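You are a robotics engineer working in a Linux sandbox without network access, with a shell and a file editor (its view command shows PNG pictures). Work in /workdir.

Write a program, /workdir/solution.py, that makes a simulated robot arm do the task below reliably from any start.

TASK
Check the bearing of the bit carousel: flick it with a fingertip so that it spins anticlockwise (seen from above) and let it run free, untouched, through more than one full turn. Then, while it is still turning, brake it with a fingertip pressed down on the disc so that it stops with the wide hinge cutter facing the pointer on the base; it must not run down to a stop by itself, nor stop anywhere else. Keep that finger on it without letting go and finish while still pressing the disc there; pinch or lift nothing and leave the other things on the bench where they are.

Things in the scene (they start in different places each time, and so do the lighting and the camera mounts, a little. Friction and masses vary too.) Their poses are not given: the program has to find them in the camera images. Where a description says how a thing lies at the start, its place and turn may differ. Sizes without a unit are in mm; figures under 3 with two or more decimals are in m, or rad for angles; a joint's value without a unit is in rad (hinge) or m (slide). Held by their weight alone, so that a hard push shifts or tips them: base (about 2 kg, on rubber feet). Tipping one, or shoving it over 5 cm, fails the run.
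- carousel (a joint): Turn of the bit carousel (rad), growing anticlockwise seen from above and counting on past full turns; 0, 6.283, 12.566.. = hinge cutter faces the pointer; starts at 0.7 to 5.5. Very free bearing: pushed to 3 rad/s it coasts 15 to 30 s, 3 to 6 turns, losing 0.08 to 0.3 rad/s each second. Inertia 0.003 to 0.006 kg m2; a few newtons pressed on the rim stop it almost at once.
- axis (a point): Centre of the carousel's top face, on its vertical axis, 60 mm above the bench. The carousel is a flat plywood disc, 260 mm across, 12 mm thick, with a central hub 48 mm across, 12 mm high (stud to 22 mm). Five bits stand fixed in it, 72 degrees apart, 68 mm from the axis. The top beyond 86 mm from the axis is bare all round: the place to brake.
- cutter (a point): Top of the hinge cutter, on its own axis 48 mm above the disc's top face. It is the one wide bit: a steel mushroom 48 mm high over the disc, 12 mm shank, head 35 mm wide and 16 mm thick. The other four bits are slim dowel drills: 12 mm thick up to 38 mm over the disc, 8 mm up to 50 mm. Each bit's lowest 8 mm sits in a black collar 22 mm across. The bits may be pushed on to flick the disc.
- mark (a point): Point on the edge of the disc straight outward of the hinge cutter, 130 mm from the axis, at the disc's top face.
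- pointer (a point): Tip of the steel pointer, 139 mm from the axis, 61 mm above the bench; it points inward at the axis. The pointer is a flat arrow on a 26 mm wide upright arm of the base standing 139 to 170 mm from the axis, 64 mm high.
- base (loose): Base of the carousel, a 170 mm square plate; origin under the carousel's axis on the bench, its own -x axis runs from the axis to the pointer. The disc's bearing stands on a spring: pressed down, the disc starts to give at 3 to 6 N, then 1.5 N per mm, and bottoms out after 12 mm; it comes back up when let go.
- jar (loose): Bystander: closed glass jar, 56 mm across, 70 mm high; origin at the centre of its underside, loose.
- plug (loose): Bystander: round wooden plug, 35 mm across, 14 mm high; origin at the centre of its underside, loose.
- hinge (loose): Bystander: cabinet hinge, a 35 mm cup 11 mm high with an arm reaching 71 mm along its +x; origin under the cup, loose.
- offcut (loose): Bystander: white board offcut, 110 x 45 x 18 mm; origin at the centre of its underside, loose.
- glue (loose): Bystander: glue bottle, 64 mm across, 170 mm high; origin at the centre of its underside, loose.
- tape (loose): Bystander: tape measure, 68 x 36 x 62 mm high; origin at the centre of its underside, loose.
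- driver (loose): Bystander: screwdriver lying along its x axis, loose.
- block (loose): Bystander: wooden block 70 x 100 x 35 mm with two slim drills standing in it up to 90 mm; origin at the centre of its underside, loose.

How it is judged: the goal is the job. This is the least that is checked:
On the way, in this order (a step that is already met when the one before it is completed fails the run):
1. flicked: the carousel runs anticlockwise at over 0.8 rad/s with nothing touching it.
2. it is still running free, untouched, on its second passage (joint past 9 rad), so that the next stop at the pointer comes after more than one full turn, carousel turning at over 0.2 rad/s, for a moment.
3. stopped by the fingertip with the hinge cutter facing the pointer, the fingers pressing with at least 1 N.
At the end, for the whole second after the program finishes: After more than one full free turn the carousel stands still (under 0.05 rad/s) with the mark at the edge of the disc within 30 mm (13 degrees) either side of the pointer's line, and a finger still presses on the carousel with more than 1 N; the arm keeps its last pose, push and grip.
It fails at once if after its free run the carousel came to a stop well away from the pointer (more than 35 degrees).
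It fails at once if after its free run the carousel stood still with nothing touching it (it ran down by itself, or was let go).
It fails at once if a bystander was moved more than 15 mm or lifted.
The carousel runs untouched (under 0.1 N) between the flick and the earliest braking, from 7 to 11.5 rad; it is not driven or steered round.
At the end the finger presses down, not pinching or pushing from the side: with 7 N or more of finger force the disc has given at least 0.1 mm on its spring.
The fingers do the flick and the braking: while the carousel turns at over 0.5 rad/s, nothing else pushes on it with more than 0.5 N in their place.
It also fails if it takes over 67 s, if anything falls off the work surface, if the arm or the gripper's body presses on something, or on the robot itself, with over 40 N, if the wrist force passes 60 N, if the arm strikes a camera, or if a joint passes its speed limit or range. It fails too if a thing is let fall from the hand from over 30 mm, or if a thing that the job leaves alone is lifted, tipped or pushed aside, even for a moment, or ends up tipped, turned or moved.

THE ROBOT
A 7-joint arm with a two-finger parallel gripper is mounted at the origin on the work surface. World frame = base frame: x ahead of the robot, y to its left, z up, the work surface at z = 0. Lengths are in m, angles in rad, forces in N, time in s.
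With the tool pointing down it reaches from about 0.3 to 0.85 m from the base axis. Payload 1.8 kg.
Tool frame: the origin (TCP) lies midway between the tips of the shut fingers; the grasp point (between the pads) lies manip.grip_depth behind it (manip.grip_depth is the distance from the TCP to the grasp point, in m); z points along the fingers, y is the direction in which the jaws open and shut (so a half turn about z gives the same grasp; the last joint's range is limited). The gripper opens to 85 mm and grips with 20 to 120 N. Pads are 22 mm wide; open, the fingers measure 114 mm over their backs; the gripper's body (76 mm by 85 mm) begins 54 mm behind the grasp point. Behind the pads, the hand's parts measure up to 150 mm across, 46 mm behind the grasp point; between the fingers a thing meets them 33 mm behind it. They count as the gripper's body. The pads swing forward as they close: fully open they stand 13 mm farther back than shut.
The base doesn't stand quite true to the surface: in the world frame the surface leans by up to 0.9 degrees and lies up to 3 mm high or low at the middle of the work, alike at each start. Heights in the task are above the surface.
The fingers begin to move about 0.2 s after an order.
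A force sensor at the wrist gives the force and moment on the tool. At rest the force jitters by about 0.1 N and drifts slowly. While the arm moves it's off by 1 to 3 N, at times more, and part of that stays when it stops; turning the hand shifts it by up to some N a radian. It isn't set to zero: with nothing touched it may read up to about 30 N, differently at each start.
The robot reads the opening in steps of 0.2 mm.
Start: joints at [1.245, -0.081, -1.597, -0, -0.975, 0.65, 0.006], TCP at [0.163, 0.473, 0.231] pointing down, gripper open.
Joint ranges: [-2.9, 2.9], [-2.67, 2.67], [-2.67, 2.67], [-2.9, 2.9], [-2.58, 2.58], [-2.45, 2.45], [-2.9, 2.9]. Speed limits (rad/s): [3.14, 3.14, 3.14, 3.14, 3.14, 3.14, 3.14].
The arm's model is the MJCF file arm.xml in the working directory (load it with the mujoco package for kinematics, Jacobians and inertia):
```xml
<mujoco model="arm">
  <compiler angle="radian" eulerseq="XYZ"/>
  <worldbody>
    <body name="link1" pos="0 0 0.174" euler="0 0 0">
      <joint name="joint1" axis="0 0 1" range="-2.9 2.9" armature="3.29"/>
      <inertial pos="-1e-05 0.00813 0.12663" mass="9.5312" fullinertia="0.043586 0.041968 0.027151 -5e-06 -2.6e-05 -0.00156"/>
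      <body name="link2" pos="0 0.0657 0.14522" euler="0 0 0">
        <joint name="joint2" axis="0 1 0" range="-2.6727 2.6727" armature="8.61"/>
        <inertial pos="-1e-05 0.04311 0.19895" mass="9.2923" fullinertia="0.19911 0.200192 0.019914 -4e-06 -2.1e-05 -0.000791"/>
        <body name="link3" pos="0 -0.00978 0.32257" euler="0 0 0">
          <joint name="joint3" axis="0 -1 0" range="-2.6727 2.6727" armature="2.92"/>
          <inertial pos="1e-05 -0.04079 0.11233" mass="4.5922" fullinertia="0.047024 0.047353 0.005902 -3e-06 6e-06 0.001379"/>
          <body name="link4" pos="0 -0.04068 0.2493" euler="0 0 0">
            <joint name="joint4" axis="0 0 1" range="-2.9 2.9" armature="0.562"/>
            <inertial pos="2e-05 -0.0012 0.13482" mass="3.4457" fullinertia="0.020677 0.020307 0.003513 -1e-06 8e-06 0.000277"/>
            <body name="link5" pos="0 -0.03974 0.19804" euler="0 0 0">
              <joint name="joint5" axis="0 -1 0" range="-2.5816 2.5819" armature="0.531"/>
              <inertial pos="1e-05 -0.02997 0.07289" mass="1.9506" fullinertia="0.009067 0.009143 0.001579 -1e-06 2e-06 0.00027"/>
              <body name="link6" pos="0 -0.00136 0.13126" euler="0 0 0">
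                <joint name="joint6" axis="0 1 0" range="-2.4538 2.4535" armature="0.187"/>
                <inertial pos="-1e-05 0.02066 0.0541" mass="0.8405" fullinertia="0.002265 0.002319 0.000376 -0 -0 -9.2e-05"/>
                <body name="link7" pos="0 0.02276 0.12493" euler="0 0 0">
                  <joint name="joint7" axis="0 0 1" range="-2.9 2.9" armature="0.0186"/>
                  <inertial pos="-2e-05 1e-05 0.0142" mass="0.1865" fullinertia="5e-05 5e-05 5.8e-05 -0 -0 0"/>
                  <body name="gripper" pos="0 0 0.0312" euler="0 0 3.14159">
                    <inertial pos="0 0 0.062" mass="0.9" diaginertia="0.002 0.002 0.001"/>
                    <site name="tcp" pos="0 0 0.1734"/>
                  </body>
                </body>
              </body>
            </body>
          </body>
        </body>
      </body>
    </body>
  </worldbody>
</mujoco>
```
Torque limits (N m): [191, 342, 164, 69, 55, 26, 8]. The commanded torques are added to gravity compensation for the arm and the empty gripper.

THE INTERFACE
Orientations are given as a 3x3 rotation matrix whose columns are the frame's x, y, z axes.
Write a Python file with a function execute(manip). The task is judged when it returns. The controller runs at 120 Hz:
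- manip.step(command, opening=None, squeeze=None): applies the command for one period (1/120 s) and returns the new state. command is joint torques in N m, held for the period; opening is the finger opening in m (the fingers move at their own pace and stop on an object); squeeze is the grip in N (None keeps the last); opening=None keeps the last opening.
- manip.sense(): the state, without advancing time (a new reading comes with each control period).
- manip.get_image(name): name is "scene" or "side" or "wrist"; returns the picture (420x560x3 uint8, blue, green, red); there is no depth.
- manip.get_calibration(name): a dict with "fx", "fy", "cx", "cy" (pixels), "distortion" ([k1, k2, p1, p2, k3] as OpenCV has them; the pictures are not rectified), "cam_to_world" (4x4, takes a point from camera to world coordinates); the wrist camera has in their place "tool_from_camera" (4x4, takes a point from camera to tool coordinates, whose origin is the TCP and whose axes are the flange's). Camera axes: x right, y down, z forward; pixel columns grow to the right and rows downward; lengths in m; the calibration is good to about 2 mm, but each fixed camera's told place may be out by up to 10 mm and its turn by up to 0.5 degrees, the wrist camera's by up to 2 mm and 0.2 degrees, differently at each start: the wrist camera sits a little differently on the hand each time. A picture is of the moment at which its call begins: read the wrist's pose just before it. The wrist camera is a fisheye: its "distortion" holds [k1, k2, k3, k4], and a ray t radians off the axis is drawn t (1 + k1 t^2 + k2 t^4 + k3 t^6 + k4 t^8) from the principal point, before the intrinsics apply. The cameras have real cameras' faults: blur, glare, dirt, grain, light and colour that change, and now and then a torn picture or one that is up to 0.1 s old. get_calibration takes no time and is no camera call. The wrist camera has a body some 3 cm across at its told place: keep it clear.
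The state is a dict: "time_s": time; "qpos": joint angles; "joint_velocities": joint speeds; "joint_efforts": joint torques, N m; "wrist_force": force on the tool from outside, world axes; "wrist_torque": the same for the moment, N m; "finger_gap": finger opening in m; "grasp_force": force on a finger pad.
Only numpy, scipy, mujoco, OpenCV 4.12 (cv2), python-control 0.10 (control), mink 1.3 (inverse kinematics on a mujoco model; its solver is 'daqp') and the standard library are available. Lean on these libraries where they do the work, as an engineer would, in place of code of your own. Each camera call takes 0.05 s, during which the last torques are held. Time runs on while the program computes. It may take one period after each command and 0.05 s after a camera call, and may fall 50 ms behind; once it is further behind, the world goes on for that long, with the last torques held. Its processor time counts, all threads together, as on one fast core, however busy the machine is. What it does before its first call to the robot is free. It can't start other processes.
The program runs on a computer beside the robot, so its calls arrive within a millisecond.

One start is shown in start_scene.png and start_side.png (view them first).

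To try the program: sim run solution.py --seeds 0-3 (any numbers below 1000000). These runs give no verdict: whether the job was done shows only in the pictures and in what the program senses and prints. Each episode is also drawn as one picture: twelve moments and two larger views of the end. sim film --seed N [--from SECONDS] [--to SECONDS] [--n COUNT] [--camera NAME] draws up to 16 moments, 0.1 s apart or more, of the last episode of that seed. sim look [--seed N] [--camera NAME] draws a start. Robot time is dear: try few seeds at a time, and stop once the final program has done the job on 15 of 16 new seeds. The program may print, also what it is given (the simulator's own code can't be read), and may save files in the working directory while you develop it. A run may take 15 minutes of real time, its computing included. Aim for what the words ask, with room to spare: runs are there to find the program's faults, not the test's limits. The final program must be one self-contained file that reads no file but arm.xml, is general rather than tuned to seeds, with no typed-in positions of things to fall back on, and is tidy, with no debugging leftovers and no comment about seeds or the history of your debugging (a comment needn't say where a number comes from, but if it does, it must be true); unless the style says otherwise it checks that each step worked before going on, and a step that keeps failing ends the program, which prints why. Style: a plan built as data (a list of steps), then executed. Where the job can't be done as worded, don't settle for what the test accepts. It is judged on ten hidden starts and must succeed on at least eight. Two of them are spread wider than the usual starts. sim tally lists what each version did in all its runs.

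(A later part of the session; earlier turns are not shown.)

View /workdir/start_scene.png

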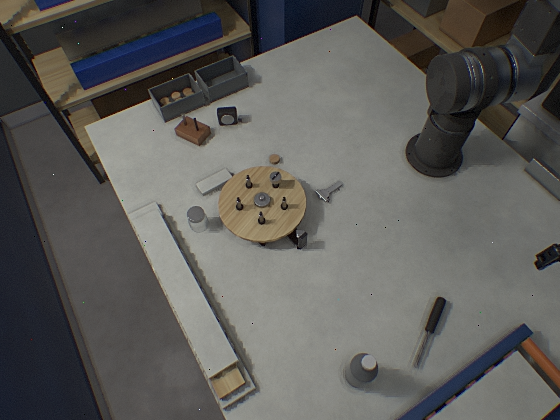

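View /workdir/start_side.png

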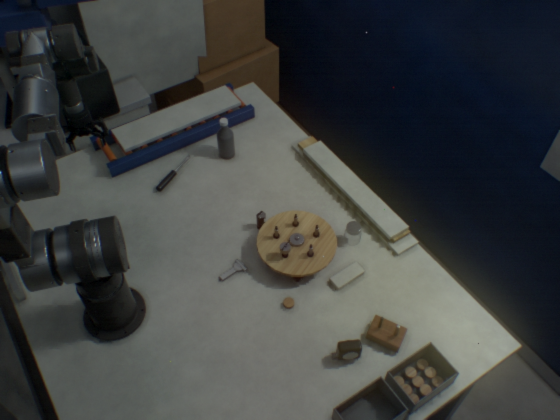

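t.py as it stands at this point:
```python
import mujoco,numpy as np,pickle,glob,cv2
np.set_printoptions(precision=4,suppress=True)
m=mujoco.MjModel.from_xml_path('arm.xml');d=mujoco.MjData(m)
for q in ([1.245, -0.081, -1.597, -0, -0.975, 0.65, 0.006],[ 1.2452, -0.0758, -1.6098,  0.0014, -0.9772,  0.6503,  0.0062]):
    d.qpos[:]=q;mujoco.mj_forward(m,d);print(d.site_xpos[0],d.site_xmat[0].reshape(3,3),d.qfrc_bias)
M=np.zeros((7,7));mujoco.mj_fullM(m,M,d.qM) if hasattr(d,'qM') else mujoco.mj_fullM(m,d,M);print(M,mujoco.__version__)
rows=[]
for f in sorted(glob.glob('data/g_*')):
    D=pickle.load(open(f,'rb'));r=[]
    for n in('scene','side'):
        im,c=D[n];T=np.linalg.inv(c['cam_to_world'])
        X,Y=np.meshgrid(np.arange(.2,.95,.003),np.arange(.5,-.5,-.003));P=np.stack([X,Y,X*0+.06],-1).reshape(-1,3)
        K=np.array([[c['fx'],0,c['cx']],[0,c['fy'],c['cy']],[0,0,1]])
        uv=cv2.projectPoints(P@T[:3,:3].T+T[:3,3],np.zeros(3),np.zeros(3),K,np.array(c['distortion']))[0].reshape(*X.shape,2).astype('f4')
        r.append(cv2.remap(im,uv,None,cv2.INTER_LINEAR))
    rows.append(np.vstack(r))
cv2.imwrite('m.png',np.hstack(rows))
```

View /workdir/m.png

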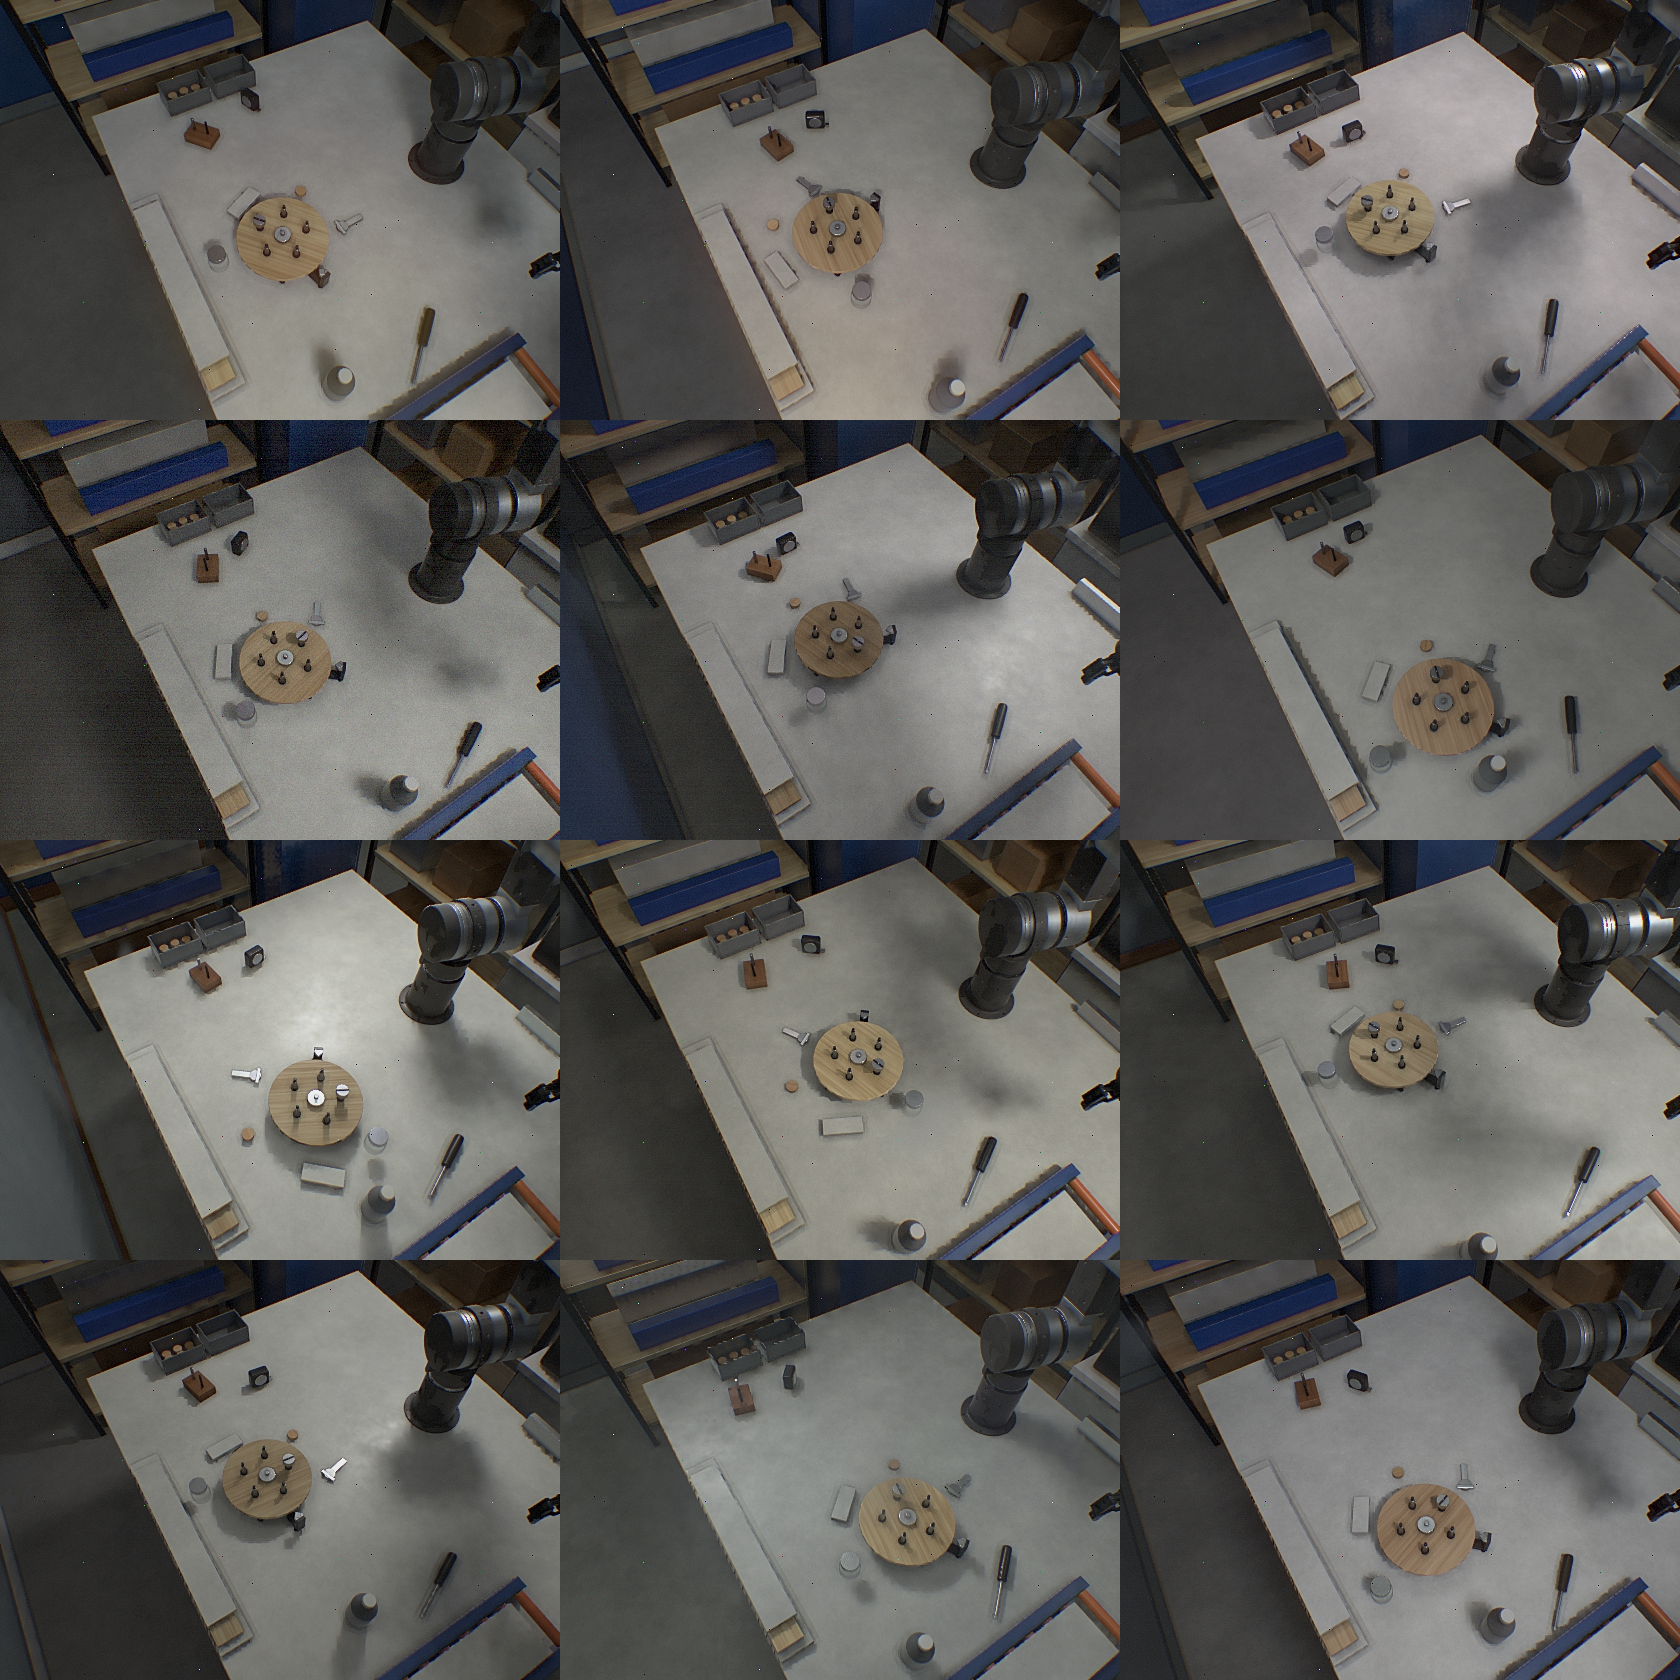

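```bash
cd /workdir; sed -i 's/^M=np.zeros.*/M=np.zeros((7,7));mujoco.mj_fullM(m,d,M);print(M,mujoco.__version__)/' t.py; python t.py | tail -8
```

View /workdir/m.png

```text
 [-0.0199 -0.0013 -0.9998]] [  0.     -33.0403  37.2699  -1.7291   2.2325   0.0522  -0.    ]
[[ 4.9114 -0.2099  0.007   0.2961  0.0078 -0.0007 -0.0011]
 [-0.2099 11.6951 -1.5167  0.0848 -0.0597 -0.0115  0.    ]
 [ 0.007  -1.5167  4.6761 -0.087   0.254  -0.0745 -0.    ]
 [ 0.2961  0.0848 -0.087   0.7236 -0.0081 -0.0003 -0.0001]
 [ 0.0078 -0.0597  0.254  -0.0081  0.6929 -0.0812  0.    ]
 [-0.0007 -0.0115 -0.0745 -0.0003 -0.0812  0.2403 -0.    ]
 [-0.0011  0.     -0.     -0.0001  0.     -0.      0.0197]] 3.10.0
```

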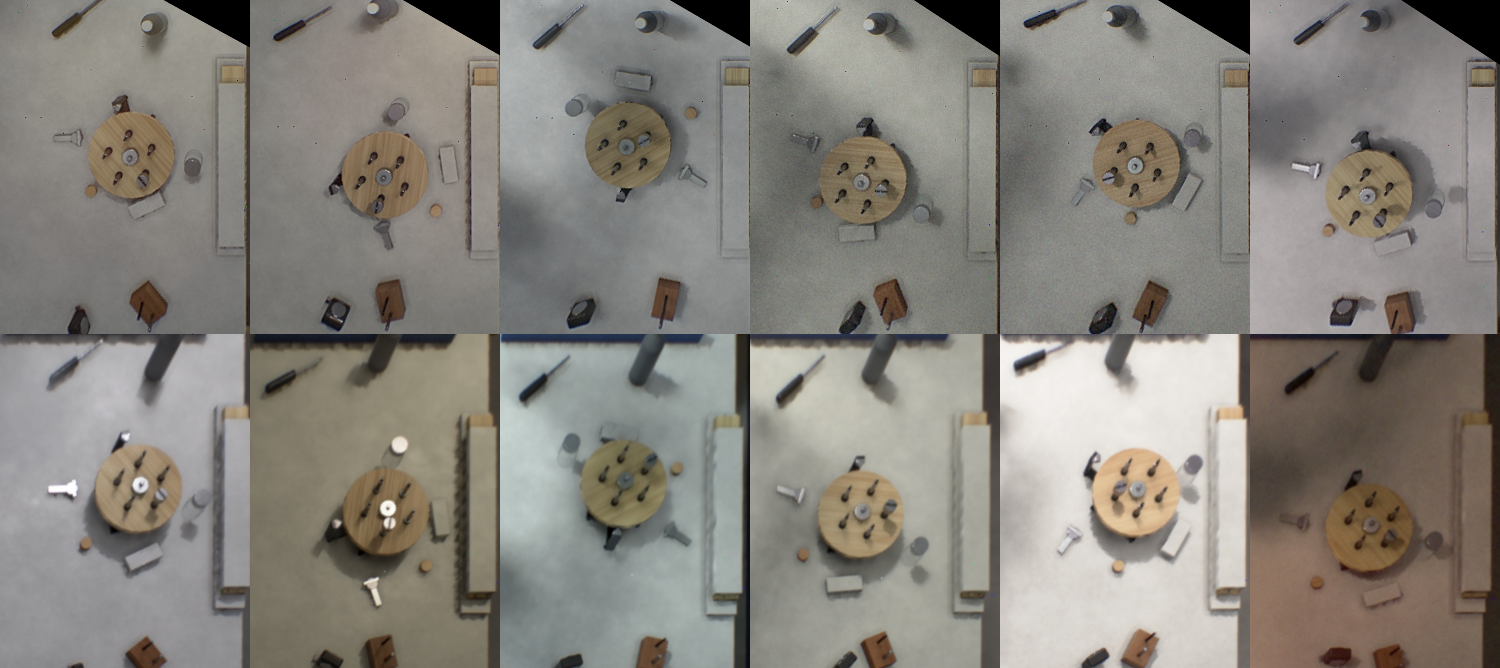

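```bash
cd /workdir; cat > base.py <<'E'
import cv2, mink, mujoco, numpy as np
from scipy.interpolate import CubicSpline
from scipy.spatial.transform import Rotation, Slerp
DT=1/120
class Camera:
    def __init__(s,cal,pose):
        s.cal=cal; s.pose=pose
        s.K=np.array([[cal['fx'],0,cal['cx']],[0,cal['fy'],cal['cy']],[0,0,1]])
    def project(s,P):
        p=(P.reshape(-1,3)-s.pose[:3,3])@s.pose[:3,:3]
        d=np.array(s.cal['distortion'],float)
        if 'tool_from_camera' in s.cal:
            uv=cv2.fisheye.projectPoints(p[None],np.zeros(3),np.zeros(3),s.K,d)[0]
        else: uv=cv2.projectPoints(p,np.zeros(3),np.zeros(3),s.K,d)[0]
        return uv.reshape(*P.shape[:-1],2).astype('f4')
def coarse(views):
    step=.005
    X,Y=np.meshgrid(np.arange(.15,1.0,step),np.arange(-.55,.55,step));P=np.stack([X,Y,X*0+.06],-1)
    r=np.hypot(*np.mgrid[-34:35,-34:35])*step
    a=(r<.125)&(r>.085);b=(r>.138)&(r<.168);k=a/a.sum()-b/b.sum()
    S=0
    for im,cam in views:
        t=np.log(cv2.remap(cv2.GaussianBlur(im,(0,0),1),cam.project(P),None,cv2.INTER_LINEAR,borderMode=cv2.BORDER_REPLICATE).astype('f4')+8)
        S=S+cv2.filter2D(t[...,2]-t[...,0],-1,k)
    i=np.unravel_index(S.argmax(),S.shape);return P[i],S[i]/len(views)
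def down(yaw):
    c,s=np.cos(yaw),np.sin(yaw);return np.array([[c,s,0],[s,-c,0],[0,0,-1.]])
class Arm:
    def __init__(s,m):
        s.m=m;s.model=mujoco.MjModel.from_xml_path('arm.xml');s.data=mujoco.MjData(s.model)
        s.cfg=mink.Configuration(s.model);s.task=mink.FrameTask('tcp','site',1,.5)
        s.post=mink.PostureTask(s.model,cost=[1e-3,1e-3,1e-3,2e-2,1e-3,1e-3,1e-3])
        s.st=m.sense();s.q=s.st['qpos'].copy();s.I=np.zeros(7);s.M=np.zeros((7,7));s.log=[];s.w=18
        p=s.q.copy();p[3]=0;s.post.set_target(p)
    def fk(s,q):
        s.data.qpos[:]=q;mujoco.mj_kinematics(s.model,s.data);T=np.eye(4);T[:3,3]=s.data.site_xpos[0];T[:3,:3]=s.data.site_xmat[0].reshape(3,3);return T
    def ik(s,p,R,q,n=4):
        s.cfg.update(q);s.task.set_target(mink.SE3.from_rotation_and_translation(mink.SO3.from_matrix(R),p))
        for _ in range(n): s.cfg.integrate_inplace(mink.solve_ik(s.cfg,[s.task,s.post],1,'daqp',1e-6),1)
        return s.cfg.q.copy()
    def tick(s,q,v=0,a=0,**k):
        st=s.st;d=s.data;d.qpos[:]=st['qpos'];d.qvel[:]=0;mujoco.mj_forward(s.model,d);mujoco.mj_fullM(s.model,d,s.M)
        e=q-st['qpos'];w=s.w
        s.I+=s.M@e*w**3*.2*DT
        tau=s.M@(a+w*w*e+1.6*w*(v-st['joint_velocities']))+s.I
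        s.q=q;s.st=s.m.step(tau,**k);s.log.append(dict(s.st,ref=q,tau=tau,I=s.I.copy(),e=e))
    def move(s,p,R,T):
        A=s.fk(s.q);u=np.linspace(0,1,9);Rs=Slerp([0,1],Rotation.from_matrix([A[:3,:3],R]))(u).as_matrix();Q=[s.q]
        for x,r in zip(u[1:],Rs[1:]):Q.append(s.ik(A[:3,3]+(p-A[:3,3])*x,r,Q[-1]))
        x=np.linspace(0,1,int(T/DT)+1);sp=CubicSpline(x*T,CubicSpline(u,Q)(x**3*(10-15*x+6*x*x)))
        s.st=s.m.sense()
        for t in x*T:s.tick(sp(t),sp(t,1),sp(t,2))
    def hold(s,T,**k):
        for _ in range(int(T/DT)):s.tick(s.q,**k)
    def snap(s):
        s.st=s.m.step(s.I);st=s.st;im=s.m.get_image('wrist');s.st=s.m.sense();c=s.m.get_calibration('wrist')
        return im,c,s.fk(st['qpos'])@c['tool_from_camera'],st['time_s']
E
cat > ex1.py <<'E'
import sys,pickle,time;sys.path.insert(0,'/workdir')
from base import *
def execute(m):
    a=Arm(m);V=[]
    for n in('scene','side'):
        c=m.get_calibration(n);V.append((m.get_image(n),Camera(c,np.array(c['cam_to_world']))))
    C,sc=coarse(V);print(C,sc);a.st=m.sense()
    a.hold(.1,opening=0,squeeze=40);out=[]
    a.move(a.fk(a.q)[:3,3]+[0,0,.03],down(1.24),.5)
    a.move(C+[-.13,0,.2],down(0),2.2);a.hold(.4);out.append(a.snap())
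    a.move(C+[-.11,0,.1],down(0),.8);a.hold(.3);out.append(a.snap())
    a.move(C+[-.11,0,.02],down(0),.8);a.hold(.3)
    for i in range(5):out.append(a.snap());a.hold(.05)
    a.hold(.3)
    f0=np.mean([l['wrist_force'][2] for l in a.log[-20:]])
    p=a.fk(a.q)[:3,3];n0=len(a.log)
    for i in range(500):
        p[2]-=.012*DT;q=a.ik(p,down(0),a.q,1);a.tick(q,(q-a.q)/DT)
        if a.st['wrist_force'][2]-f0>10:break
    a.hold(.7);out.append(a.snap())
    a.move(C+[-.11,0,.02],down(0),.6);a.hold(.3)
    pickle.dump(dict(C=C,out=out,log=a.log,n0=n0),open(f'data/e_{time.time_ns()}.pkl','wb'))
E
sim run ex1.py --seeds 0-1
```

```text
seed 0: ran (11.66 s)
  peaks (forces smoothed over 0.04 s; joint_speed as a share of its limit): {'wrist_N': 11.03, 'joint_speed': 0.43}
  printed:
    [ 0.535 -0.04   0.06 ] 0.29108673
seed 1: ran (11.47 s)
  peaks (forces smoothed over 0.04 s; joint_speed as a share of its limit): {'wrist_N': 11.44, 'joint_speed': 0.34}
  printed:
    [0.575 0.06  0.06 ] 0.34012604
seed 0 drawn, picture: /workdir/pics/film_8_0.png
seed 1 drawn, picture: /workdir/pics/film_8_1.png
2 run
```

```bash
cd /workdir; python -c "import matplotlib" ; cat > t.py <<'E'
import pickle,glob
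from base import *
np.set_printoptions(precision=2,suppress=True,linewidth=170)
class F: 
    def sense(s):return dict(qpos=np.zeros(7))
a=Arm(F());rows=[]
for f in sorted(glob.glob('data/e_*')):
    D=pickle.load(open(f,'rb'));rows.append(np.hstack([D['out'][i][0] for i in(0,1,2)]))
cv2.imwrite('m.png',np.vstack(rows))
L=D['log']
for i,l in enumerate(L):
    if i%(12 if i<D['n0']+150 else 6)==0: print(f"{l['time_s']:.2f}",a.fk(l['ref'])[2,3].round(4),(a.fk(l['qpos'])[:3,3]-a.fk(L[min(i+1,len(L)-1)]['ref'])[:3,3])*1e3,l['wrist_force']-L[0]['wrist_force'],l['I'],l['finger_gap'])
E
python t.py
```

View /workdir/m.png

View /workdir/pics/film_8_0.png

```text
0.11 0.2214 [0.21 0.53 0.71] [0. 0. 0.] [-0.    0.08 -0.05  0.   -0.    0.   -0.  ] 0.085371
0.21 0.2214 [0.11 0.27 0.36] [ 0.06 -0.15 -0.27] [-0.02  0.61 -0.38  0.01 -0.03  0.01 -0.  ] 0.085371
0.31 0.2232 [ 0.16  0.42 -1.55] [ 0.07  0.24 -0.58] [-0.01  0.38 -0.41  0.02 -0.08  0.03 -0.  ] 0.084774
0.41 0.231 [ 0.63  1.96 -4.34] [ 0.06 -0.34 -0.78] [ 0.21 -4.36  2.27 -0.07 -0.22  0.14  0.  ] 0.072038
0.51 0.2419 [ 1.75  5.06 -1.64] [-0.06  1.21  1.51] [ 0.6  -8.47  5.02 -0.17 -0.8   0.4   0.  ] 0.057909
0.61 0.2497 [ 1.25  3.57 -1.43] [0.01 0.19 0.06] [  1.15 -10.5    6.53  -0.26  -1.52   0.64   0.  ] 0.042586000000000006
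0.71 0.2514 [ 0.61  1.76 -1.52] [ 0.14 -0.11 -0.82] [  1.81 -12.6    7.97  -0.36  -1.97   0.79   0.  ] 0.026865
0.81 0.2514 [ 0.    0.98 -0.86] [ 0.1  -0.05 -0.3 ] [  2.43 -14.59   9.19  -0.46  -2.21   0.86   0.  ] 0.010945
0.91 0.2515 [-2.05  1.84  1.01] [-0.5   0.76 -0.9 ] [  1.79 -15.33   9.16  -0.62  -2.34   0.9    0.01] 0.000199
1.01 0.2516 [-2.61  3.11  4.62] [-0.71  0.32  0.91] [ -1.19 -15.57   6.11  -0.9   -2.43   0.9    0.02] 0.0
1.11 0.2518 [-2.52  1.36  4.64] [-1.19  0.77 -0.69] [ -4.15 -15.26   0.36  -1.11  -2.51   0.83   0.05] 0.0
1.21 0.2521 [-2.9  -1.53  3.19] [-0.16  0.74 -1.71] [ -6.25 -15.69  -4.1   -1.29  -2.53   0.57   0.11] 0.0
1.31 0.2525 [-3.08 -2.82  2.33] [-1.23  0.74  1.6 ] [ -7.64 -15.85  -7.17  -1.45  -2.56   0.13   0.19] 0.0
1.41 0.253 [-2.61 -1.99  1.4 ] [ 0.94  0.8  -0.52] [ -8.63 -15.9   -9.05  -1.61  -2.61  -0.3    0.27] 0.0
1.51 0.2536 [-1.91 -0.75  0.83] [-0.55  0.61  0.07] [ -9.41 -15.91 -10.15  -1.76  -2.67  -0.59   0.33] 0.0
1.61 0.2542 [-1.38  0.09  0.39] [-1.87  3.75 -2.21] [-10.09 -15.94 -10.73  -1.92  -2.73  -0.76   0.36] 0.0
1.71 0.2549 [-0.95  0.61  0.11] [-1.51 -0.67 -1.38] [-10.75 -15.95 -10.97  -2.08  -2.78  -0.83   0.38] 0.0
1.81 0.2557 [-0.68  0.76 -0.1 ] [-1.    1.69  1.63] [-11.36 -15.92 -10.95  -2.23  -2.81  -0.85   0.38] 0.0
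1.91 0.2564 [-0.55  0.75 -0.3 ] [0.69 1.06 1.3 ] [-11.9  -15.92 -10.75  -2.37  -2.82  -0.85   0.38] 0.0
2.01 0.2571 [-2.1  -0.41 -1.37] [-0.25 -0.81 -0.53] [-12.31 -14.24  -9.66  -2.51  -2.74  -0.83   0.37] 0.0
2.11 0.2577 [-5.94 -2.12 -4.13] [-1.42  0.12 -1.16] [-12.6   -6.09  -5.38  -2.65  -2.08  -0.83   0.37] 0.0
2.21 0.2583 [-5.78 -1.71 -4.13] [ 1.02  1.7  -1.41] [-12.65   1.89   0.56  -2.82  -0.75  -0.79   0.37] 0.0
2.31 0.2589 [-1.61 -0.26 -2.84] [ 1.56 -0.45  1.12] [-12.49   7.79   4.82  -2.95   0.51  -0.55   0.38] 0.0
2.41 0.2593 [ 1.61 -0.04 -1.82] [ 0.54 -1.59  0.66] [-12.13  11.26   7.47  -3.03   1.4   -0.11   0.38] 0.0
2.51 0.2596 [ 1.96 -0.45 -0.99] [-0.14  0.47  0.5 ] [-11.59  13.23   8.94  -2.99   1.94   0.33   0.38] 0.0
2.61 0.2598 [ 1.35 -0.61 -0.49] [-0.22 -0.25  0.9 ] [-10.93  14.3    9.68  -2.9    2.24   0.62   0.38] 0.0
2.71 0.2599 [ 0.77 -0.7  -0.15] [-0.03 -1.26  0.11] [-10.29  14.9   10.01  -2.81   2.4    0.79   0.38] 0.0
2.81 0.26 [ 0.44 -0.64  0.05] [-0.4  -0.25 -0.01] [-9.67 15.25 10.07 -2.73  2.47  0.87  0.37] 0.0
2.91 0.26 [ 0.31 -0.51  0.13] [-0.5  -0.1  -0.28] [-9.16 15.45  9.99 -2.66  2.5   0.9   0.37] 0.0
3.01 0.26 [ 0.25 -0.52  0.1 ] [-0.55 -0.02 -0.3 ] [-8.74 15.5   9.87 -2.59  2.49  0.92  0.37] 0.0
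3.11 0.26 [ 0.18 -0.51  0.08] [-0.44 -0.03 -0.27] [-8.31 15.42  9.76 -2.53  2.48  0.92  0.36] 0.0
3.21 0.26 [ 0.17 -0.51  0.09] [-0.32 -0.   -0.44] [-7.88 15.32  9.65 -2.47  2.47  0.93  0.36] 0.0
3.31 0.26 [ 0.15 -0.52  0.08] [-0.45  0.09 -0.32] [-7.45 15.21  9.55 -2.41  2.47  0.93  0.36] 0.0
3.47 0.259 [-0.06 -0.51  1.18] [-0.72 -0.01  0.19] [-7.03 15.27  9.21 -2.34  2.47  0.92  0.35] 0.0
3.57 0.2517 [-0.66 -0.46  5.13] [-0.88 -0.24  0.38] [-6.75 15.78  5.98 -2.22  2.48  0.79  0.35] 0.0
3.67 0.2358 [-3.7  -0.34  4.53] [-1.55  0.15 -0.71] [-6.86 16.13  0.21 -2.07  2.47  0.37  0.34] 0.0
3.77 0.2139 [-3.67 -0.37  2.81] [ 0.16  0.4  -0.58] [-7.31 15.16 -3.95 -2.    2.53 -0.14  0.34] 0.0
3.87 0.191 [-2.36 -0.28  1.75] [-0.85 -0.13 -1.96] [-7.59 14.51 -6.68 -1.94  2.58 -0.52  0.32] 0.0
3.97 0.1727 [-1.35 -0.24  0.97] [-0.95  0.25 -3.4 ] [-7.74 14.16 -8.22 -1.89  2.62 -0.75  0.31] 0.0
4.07 0.1625 [-0.46 -0.17  0.76] [-0.08  0.46 -1.02] [-7.79 14.34 -9.12 -1.85  2.63 -0.87  0.29] 0.0
4.17 0.16 [ 0.26 -0.08  0.83] [-0.39 -0.04 -0.43] [-7.84 15.09 -9.76 -1.81  2.6  -0.93  0.28] 0.0
4.27 0.16 [ 0.41 -0.09  0.35] [ 0.05 -0.26 -0.14] [ -7.91  16.1  -10.31  -1.77   2.53  -0.94   0.26] 0.0
4.37 0.16 [-0.01 -0.14 -0.3 ] [-0.4  -0.13 -0.08] [ -7.93  16.06 -10.2   -1.74   2.49  -0.94   0.24] 0.0
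4.47 0.16 [ 0.13 -0.13 -0.17] [-0.44 -0.02 -0.31] [ -7.95  15.8  -10.    -1.71   2.45  -0.93   0.23] 0.0
4.62 0.1594 [ 0.17 -0.15  0.25] [ 0.   -0.2   0.52] [-7.97 15.65 -9.88 -1.68  2.42 -0.94  0.21] 0.0
4.72 0.1541 [ 0.08 -0.18  0.19] [ 0.03 -0.36  1.28] [ -8.01  16.06 -10.2   -1.63   2.4   -0.93   0.19] 0.0
4.83 0.142 [-0.41 -0.22 -0.23] [-0.26  0.27 -0.28] [ -8.04  15.87 -10.19  -1.59   2.44  -0.94   0.18] 0.0
4.92 0.1247 [-0.4  -0.21 -0.19] [-0.77  0.03 -0.9 ] [ -8.07  15.45 -10.08  -1.56   2.49  -0.96   0.16] 0.0
5.03 0.1063 [-0.38 -0.2  -0.13] [-0.68 -0.88 -0.32] [ -8.09  15.06 -10.01  -1.53   2.54  -0.97   0.14] 0.0
5.12 0.0911 [-0.19 -0.17 -0.04] [-0.02 -0.66 -0.52] [-8.09 14.84 -9.98 -1.5   2.59 -0.99  0.12] 0.0
5.22 0.0824 [ 0.1  -0.13  0.09] [-0.2   0.53 -0.77] [-8.1  14.88 -9.99 -1.47  2.6  -0.99  0.11] 0.0
5.33 0.08 [ 0.49 -0.09  0.33] [-0.61 -0.12 -0.19] [ -8.11  15.3  -10.08  -1.44   2.58  -0.98   0.09] 0.0
5.42 0.08 [ 0.6  -0.07  0.2 ] [-0.27 -0.18 -0.4 ] [ -8.15  16.01 -10.31  -1.39   2.52  -0.96   0.07] 0.0
5.53 0.08 [ 0.06 -0.15 -0.33] [-0.39 -0.17 -0.19] [ -8.18  15.98 -10.16  -1.36   2.48  -0.94   0.06] 0.0
5.62 0.08 [ 0.25 -0.14 -0.2 ] [-0.43 -0.06 -0.1 ] [-8.19 15.7  -9.92 -1.33  2.44 -0.93  0.04] 0.0
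5.84 0.08 [ 0.19 -0.14 -0.24] [-0.35 -0.19 -0.08] [-8.22 15.45 -9.69 -1.3   2.41 -0.91  0.02] 0.0
6.06 0.08 [ 0.17 -0.14 -0.26] [-0.49 -0.22 -0.12] [-8.24 15.19 -9.46 -1.27  2.37 -0.9   0.01] 0.0
6.22 0.08 [ 0.19 -0.13 -0.24] [-0.51 -0.1  -0.09] [-8.26 14.93 -9.23 -1.24  2.34 -0.88 -0.01] 0.0
6.32 0.08 [ 0.18 -0.14 -0.24] [-0.55 -0.19 -0.18] [-8.29 14.66 -9.   -1.21  2.3  -0.87 -0.03] 0.0
6.42 0.08 [ 0.18 -0.14 -0.25] [-0.5  -0.16 -0.11] [-8.3  14.4  -8.78 -1.17  2.26 -0.85 -0.05] 0.0
6.52 0.0797 [ 0.18 -0.14  0.15] [-0.62 -0.21 -0.  ] [-8.33 14.22 -8.58 -1.14  2.23 -0.84 -0.06] 0.0
6.62 0.0785 [-0.19 -0.2   0.57] [-0.41  0.08 -0.28] [-8.37 14.8  -8.96 -1.1   2.24 -0.85 -0.08] 0.0
6.72 0.0773 [-0.82 -0.27  0.13] [-0.93 -0.67  0.06] [-8.39 15.11 -9.33 -1.05  2.35 -0.89 -0.1 ] 0.0
6.82 0.0761 [-0.21 -0.2   0.17] [-0.29  0.01 -0.64] [-8.42 15.24 -9.48 -1.02  2.44 -0.92 -0.11] 0.0
6.92 0.0749 [-0.11 -0.18  0.04] [-0.79  0.15 -0.39] [-8.44 15.34 -9.59 -0.98  2.46 -0.93 -0.13] 0.0
7.02 0.0737 [ 0.05 -0.15  0.07] [-0.26 -0.15 -0.1 ] [-8.47 15.37 -9.63 -0.94  2.47 -0.93 -0.15] 0.0
7.12 0.0725 [ 0.04 -0.15  0.04] [-0.66  0.34  0.03] [-8.49 15.43 -9.66 -0.9   2.47 -0.93 -0.16] 0.0
7.22 0.0713 [ 0.04 -0.15  0.01] [-0.37 -0.04 -0.36] [-8.51 15.47 -9.68 -0.87  2.46 -0.93 -0.18] 0.0
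7.32 0.0701 [ 0.01 -0.17 -0.  ] [-0.63 -0.48 -0.11] [-8.54 15.47 -9.68 -0.83  2.46 -0.93 -0.2 ] 0.0
7.42 0.0689 [ 0.   -0.18 -0.01] [-0.44 -0.3  -0.16] [-8.56 15.48 -9.65 -0.79  2.46 -0.93 -0.21] 0.0
7.52 0.0677 [ 0.03 -0.16  0.01] [-0.62 -0.16 -0.  ] [-8.58 15.47 -9.65 -0.76  2.46 -0.93 -0.23] 0.0
7.62 0.0665 [ 0.01 -0.17 -0.03] [-0.68 -0.17 -0.44] [-8.61 15.44 -9.65 -0.72  2.46 -0.93 -0.25] 0.0
7.72 0.0653 [ 0.04 -0.16  0.01] [-0.24 -0.16  0.07] [-8.63 15.39 -9.63 -0.68  2.46 -0.93 -0.27] 0.0
7.77 0.0647 [ 0.04 -0.16  0.03] [-0.28 -0.45  0.26] [-8.64 15.4  -9.64 -0.67  2.46 -0.93 -0.27] 0.0
7.82 0.0641 [ 0.03 -0.15  0.04] [-0.71 -0.02  1.06] [-8.65 15.42 -9.66 -0.65  2.46 -0.93 -0.28] 0.0
7.87 0.0635 [-0.03 -0.18  0.14] [-0.86 -0.1   1.55] [-8.67 15.46 -9.69 -0.63  2.46 -0.93 -0.29] 0.0
7.92 0.0629 [-0.06 -0.17  0.34] [-1.08 -0.34  2.74] [-8.68 15.58 -9.78 -0.61  2.46 -0.94 -0.3 ] 0.0
7.97 0.0623 [-0.11 -0.19  0.48] [-0.61 -0.09  3.78] [-8.7  15.79 -9.96 -0.58  2.46 -0.95 -0.31] 0.0
8.02 0.0617 [-0.16 -0.2   0.56] [-1.09  0.03  5.  ] [ -8.72  16.06 -10.18  -0.56   2.46  -0.97  -0.32] 0.0
8.07 0.0611 [-0.16 -0.2   0.65] [-1.38  0.28  5.05] [ -8.73  16.37 -10.44  -0.53   2.46  -1.    -0.32] 0.0
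8.12 0.0605 [-0.19 -0.21  0.63] [-1.02 -0.06  5.8 ] [ -8.76  16.7  -10.72  -0.51   2.46  -1.02  -0.33] 0.0
8.17 0.0599 [-0.2  -0.22  0.59] [-1.02 -0.29  6.18] [ -8.78  17.01 -10.98  -0.48   2.47  -1.05  -0.34] 0.0
8.22 0.0593 [-0.23 -0.23  0.56] [-1.22  0.13  6.43] [ -8.79  17.29 -11.23  -0.45   2.47  -1.07  -0.35] 0.0
8.27 0.0587 [-0.24 -0.22  0.55] [-1.58 -0.13  7.27] [ -8.81  17.56 -11.48  -0.43   2.47  -1.1   -0.36] 0.0
8.32 0.0581 [-0.27 -0.24  0.52] [-1.8  -0.32  7.87] [ -8.83  17.83 -11.71  -0.4    2.47  -1.13  -0.37] 0.0
8.37 0.0575 [-0.29 -0.24  0.51] [-1.84 -0.24  8.69] [ -8.85  18.09 -11.93  -0.37   2.48  -1.15  -0.38] 0.0
8.42 0.0569 [-0.3  -0.24  0.49] [-1.59 -0.23  9.47] [ -8.87  18.34 -12.15  -0.35   2.48  -1.18  -0.38] 0.0
8.47 0.0563 [-0.33 -0.27  0.48] [-1.71 -0.27  9.16] [ -8.89  18.58 -12.36  -0.32   2.49  -1.21  -0.38] 0.0
8.52 0.0558 [-0.35 -0.27  0.27] [-2.13 -0.24 10.02] [ -8.9   18.81 -12.57  -0.29   2.5   -1.23  -0.38] 0.0
8.57 0.0558 [-0.34 -0.27 -0.01] [-1.89 -0.27  9.84] [ -8.9   18.71 -12.65  -0.27   2.5   -1.26  -0.38] 0.0
8.62 0.0558 [-0.34 -0.27  0.21] [-2.38 -0.13 10.06] [ -8.91  18.59 -12.72  -0.24   2.5   -1.28  -0.38] 0.0
8.67 0.0558 [-0.34 -0.32  0.2 ] [-2.53 -0.01 10.12] [ -8.91  18.6  -12.86  -0.22   2.5   -1.3   -0.38] 0.0
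8.72 0.0558 [-0.33 -0.53  0.09] [-2.22 -0.4   9.96] [ -8.82  18.54 -12.96  -0.19   2.5   -1.32  -0.38] 0.0
8.77 0.0558 [-0.33 -0.58  0.15] [-2.23 -0.38 10.17] [ -8.65  18.45 -13.04  -0.15   2.51  -1.34  -0.38] 0.0
8.82 0.0558 [-0.33 -0.52  0.17] [-2.37 -0.3  10.19] [ -8.49  18.4  -13.15  -0.12   2.51  -1.37  -0.37] 0.0
8.87 0.0558 [-0.33 -0.54  0.14] [-2.36 -0.29 10.17] [ -8.33  18.34 -13.25  -0.08   2.51  -1.39  -0.37] 0.0
8.92 0.0558 [-0.34 -0.56  0.15] [-2.44 -0.21 10.13] [ -8.16  18.27 -13.35  -0.05   2.52  -1.41  -0.37] 0.0
8.97 0.0558 [-0.34 -0.54  0.15] [-2.32 -0.25 10.2 ] [ -8.    18.21 -13.45  -0.02   2.52  -1.44  -0.37] 0.0
9.02 0.0558 [-0.31 -0.54  0.17] [-2.32 -0.25 10.08] [ -7.84  18.14 -13.55   0.02   2.52  -1.46  -0.37] 0.0
9.07 0.0558 [-0.34 -0.56  0.15] [-2.38 -0.19 10.1 ] [ -7.68  18.08 -13.65   0.05   2.53  -1.48  -0.36] 0.0
9.12 0.0558 [-0.34 -0.55  0.15] [-2.32 -0.25 10.17] [ -7.51  18.01 -13.74   0.08   2.53  -1.5   -0.36] 0.0
9.17 0.0558 [-0.33 -0.55  0.13] [-2.51 -0.31 10.26] [ -7.35  17.95 -13.84   0.12   2.53  -1.53  -0.36] 0.0
9.28 0.0558 [-0.34 -0.54 -0.28] [-2.35 -0.12 10.56] [ -7.19  17.89 -13.87   0.15   2.54  -1.54  -0.36] 0.0
9.32 0.0559 [-0.35 -0.55 -0.6 ] [-2.46 -0.12 10.51] [ -7.02  17.72 -13.66   0.18   2.56  -1.55  -0.36] 0.0
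9.38 0.0567 [-0.35 -0.55 -1.39] [-2.71 -0.41 10.63] [ -6.85  17.11 -13.31   0.2    2.56  -1.55  -0.35] 0.0
9.43 0.0583 [-0.34 -0.54 -3.17] [-2.6  -0.05 10.3 ] [ -6.66  15.37 -12.58   0.21   2.53  -1.53  -0.35] 0.0
9.47 0.0609 [-0.3  -0.55 -5.32] [-2.9  -0.33  8.94] [ -6.42  11.99 -11.11   0.21   2.46  -1.48  -0.35] 0.0
9.53 0.0642 [-0.16 -0.46 -6.73] [-5.53 -0.34  7.26] [-6.16  7.68 -8.74  0.18  2.32 -1.41 -0.35] 0.0
9.57 0.0679 [ 0.07 -0.29 -7.28] [-6.97  0.67  5.69] [-5.93  3.31 -5.72  0.13  2.11 -1.32 -0.35] -0.0
9.62 0.0716 [ 3.49  0.07 -6.85] [-1.32 -1.04 -0.03] [-5.73 -0.75 -2.45  0.07  1.79 -1.22 -0.34] 0.0
9.68 0.0749 [ 8.04  0.57 -5.12] [ 0.78 -0.45 -0.09] [-5.51 -4.28  0.42  0.04  1.24 -1.   -0.34] 0.0
9.72 0.0775 [10.11  0.92 -3.66] [ 0.69 -0.39  0.35] [-5.31 -6.83  2.53  0.03  0.55 -0.71 -0.34] 0.0
9.78 0.0791 [ 9.74  0.86 -3.05] [-0.21 -0.38  0.79] [-5.15 -8.77  4.16  0.02 -0.13 -0.39 -0.34] 0.0
9.82 0.0799 [ 8.11  0.62 -2.71] [-0.01  0.    0.43] [ -4.97 -10.43   5.56   0.02  -0.71  -0.1   -0.33] 0.0
9.88 0.08 [ 6.43  0.43 -2.25] [-0.21 -0.33  0.11] [ -4.79 -11.86   6.75   0.03  -1.17   0.15  -0.33] 0.0
9.93 0.08 [ 4.98  0.2  -1.71] [-0.74 -0.12 -0.47] [ -4.62 -13.02   7.7    0.03  -1.52   0.35  -0.33] 0.0
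9.97 0.08 [ 3.96  0.08 -1.09] [-0.54 -0.1  -0.49] [ -4.44 -13.83   8.37   0.05  -1.78   0.51  -0.33] 0.0
10.03 0.08 [ 3.1  -0.03 -0.63] [-0.19 -0.23 -0.23] [ -4.27 -14.3    8.79   0.07  -1.98   0.63  -0.33] 0.0
10.07 0.08 [ 2.27 -0.15 -0.43] [ 0.06 -0.16 -0.13] [ -4.11 -14.58   9.04   0.09  -2.12   0.72  -0.32] 0.0
10.12 0.08 [ 1.56 -0.25 -0.35] [-0.15 -0.19  0.08] [ -3.94 -14.81   9.22   0.11  -2.23   0.78  -0.32] 0.0
10.18 0.08 [ 1.13 -0.31 -0.23] [-0.26  0.01  0.07] [ -3.78 -14.99   9.36   0.14  -2.29   0.83  -0.32] 0.0
```

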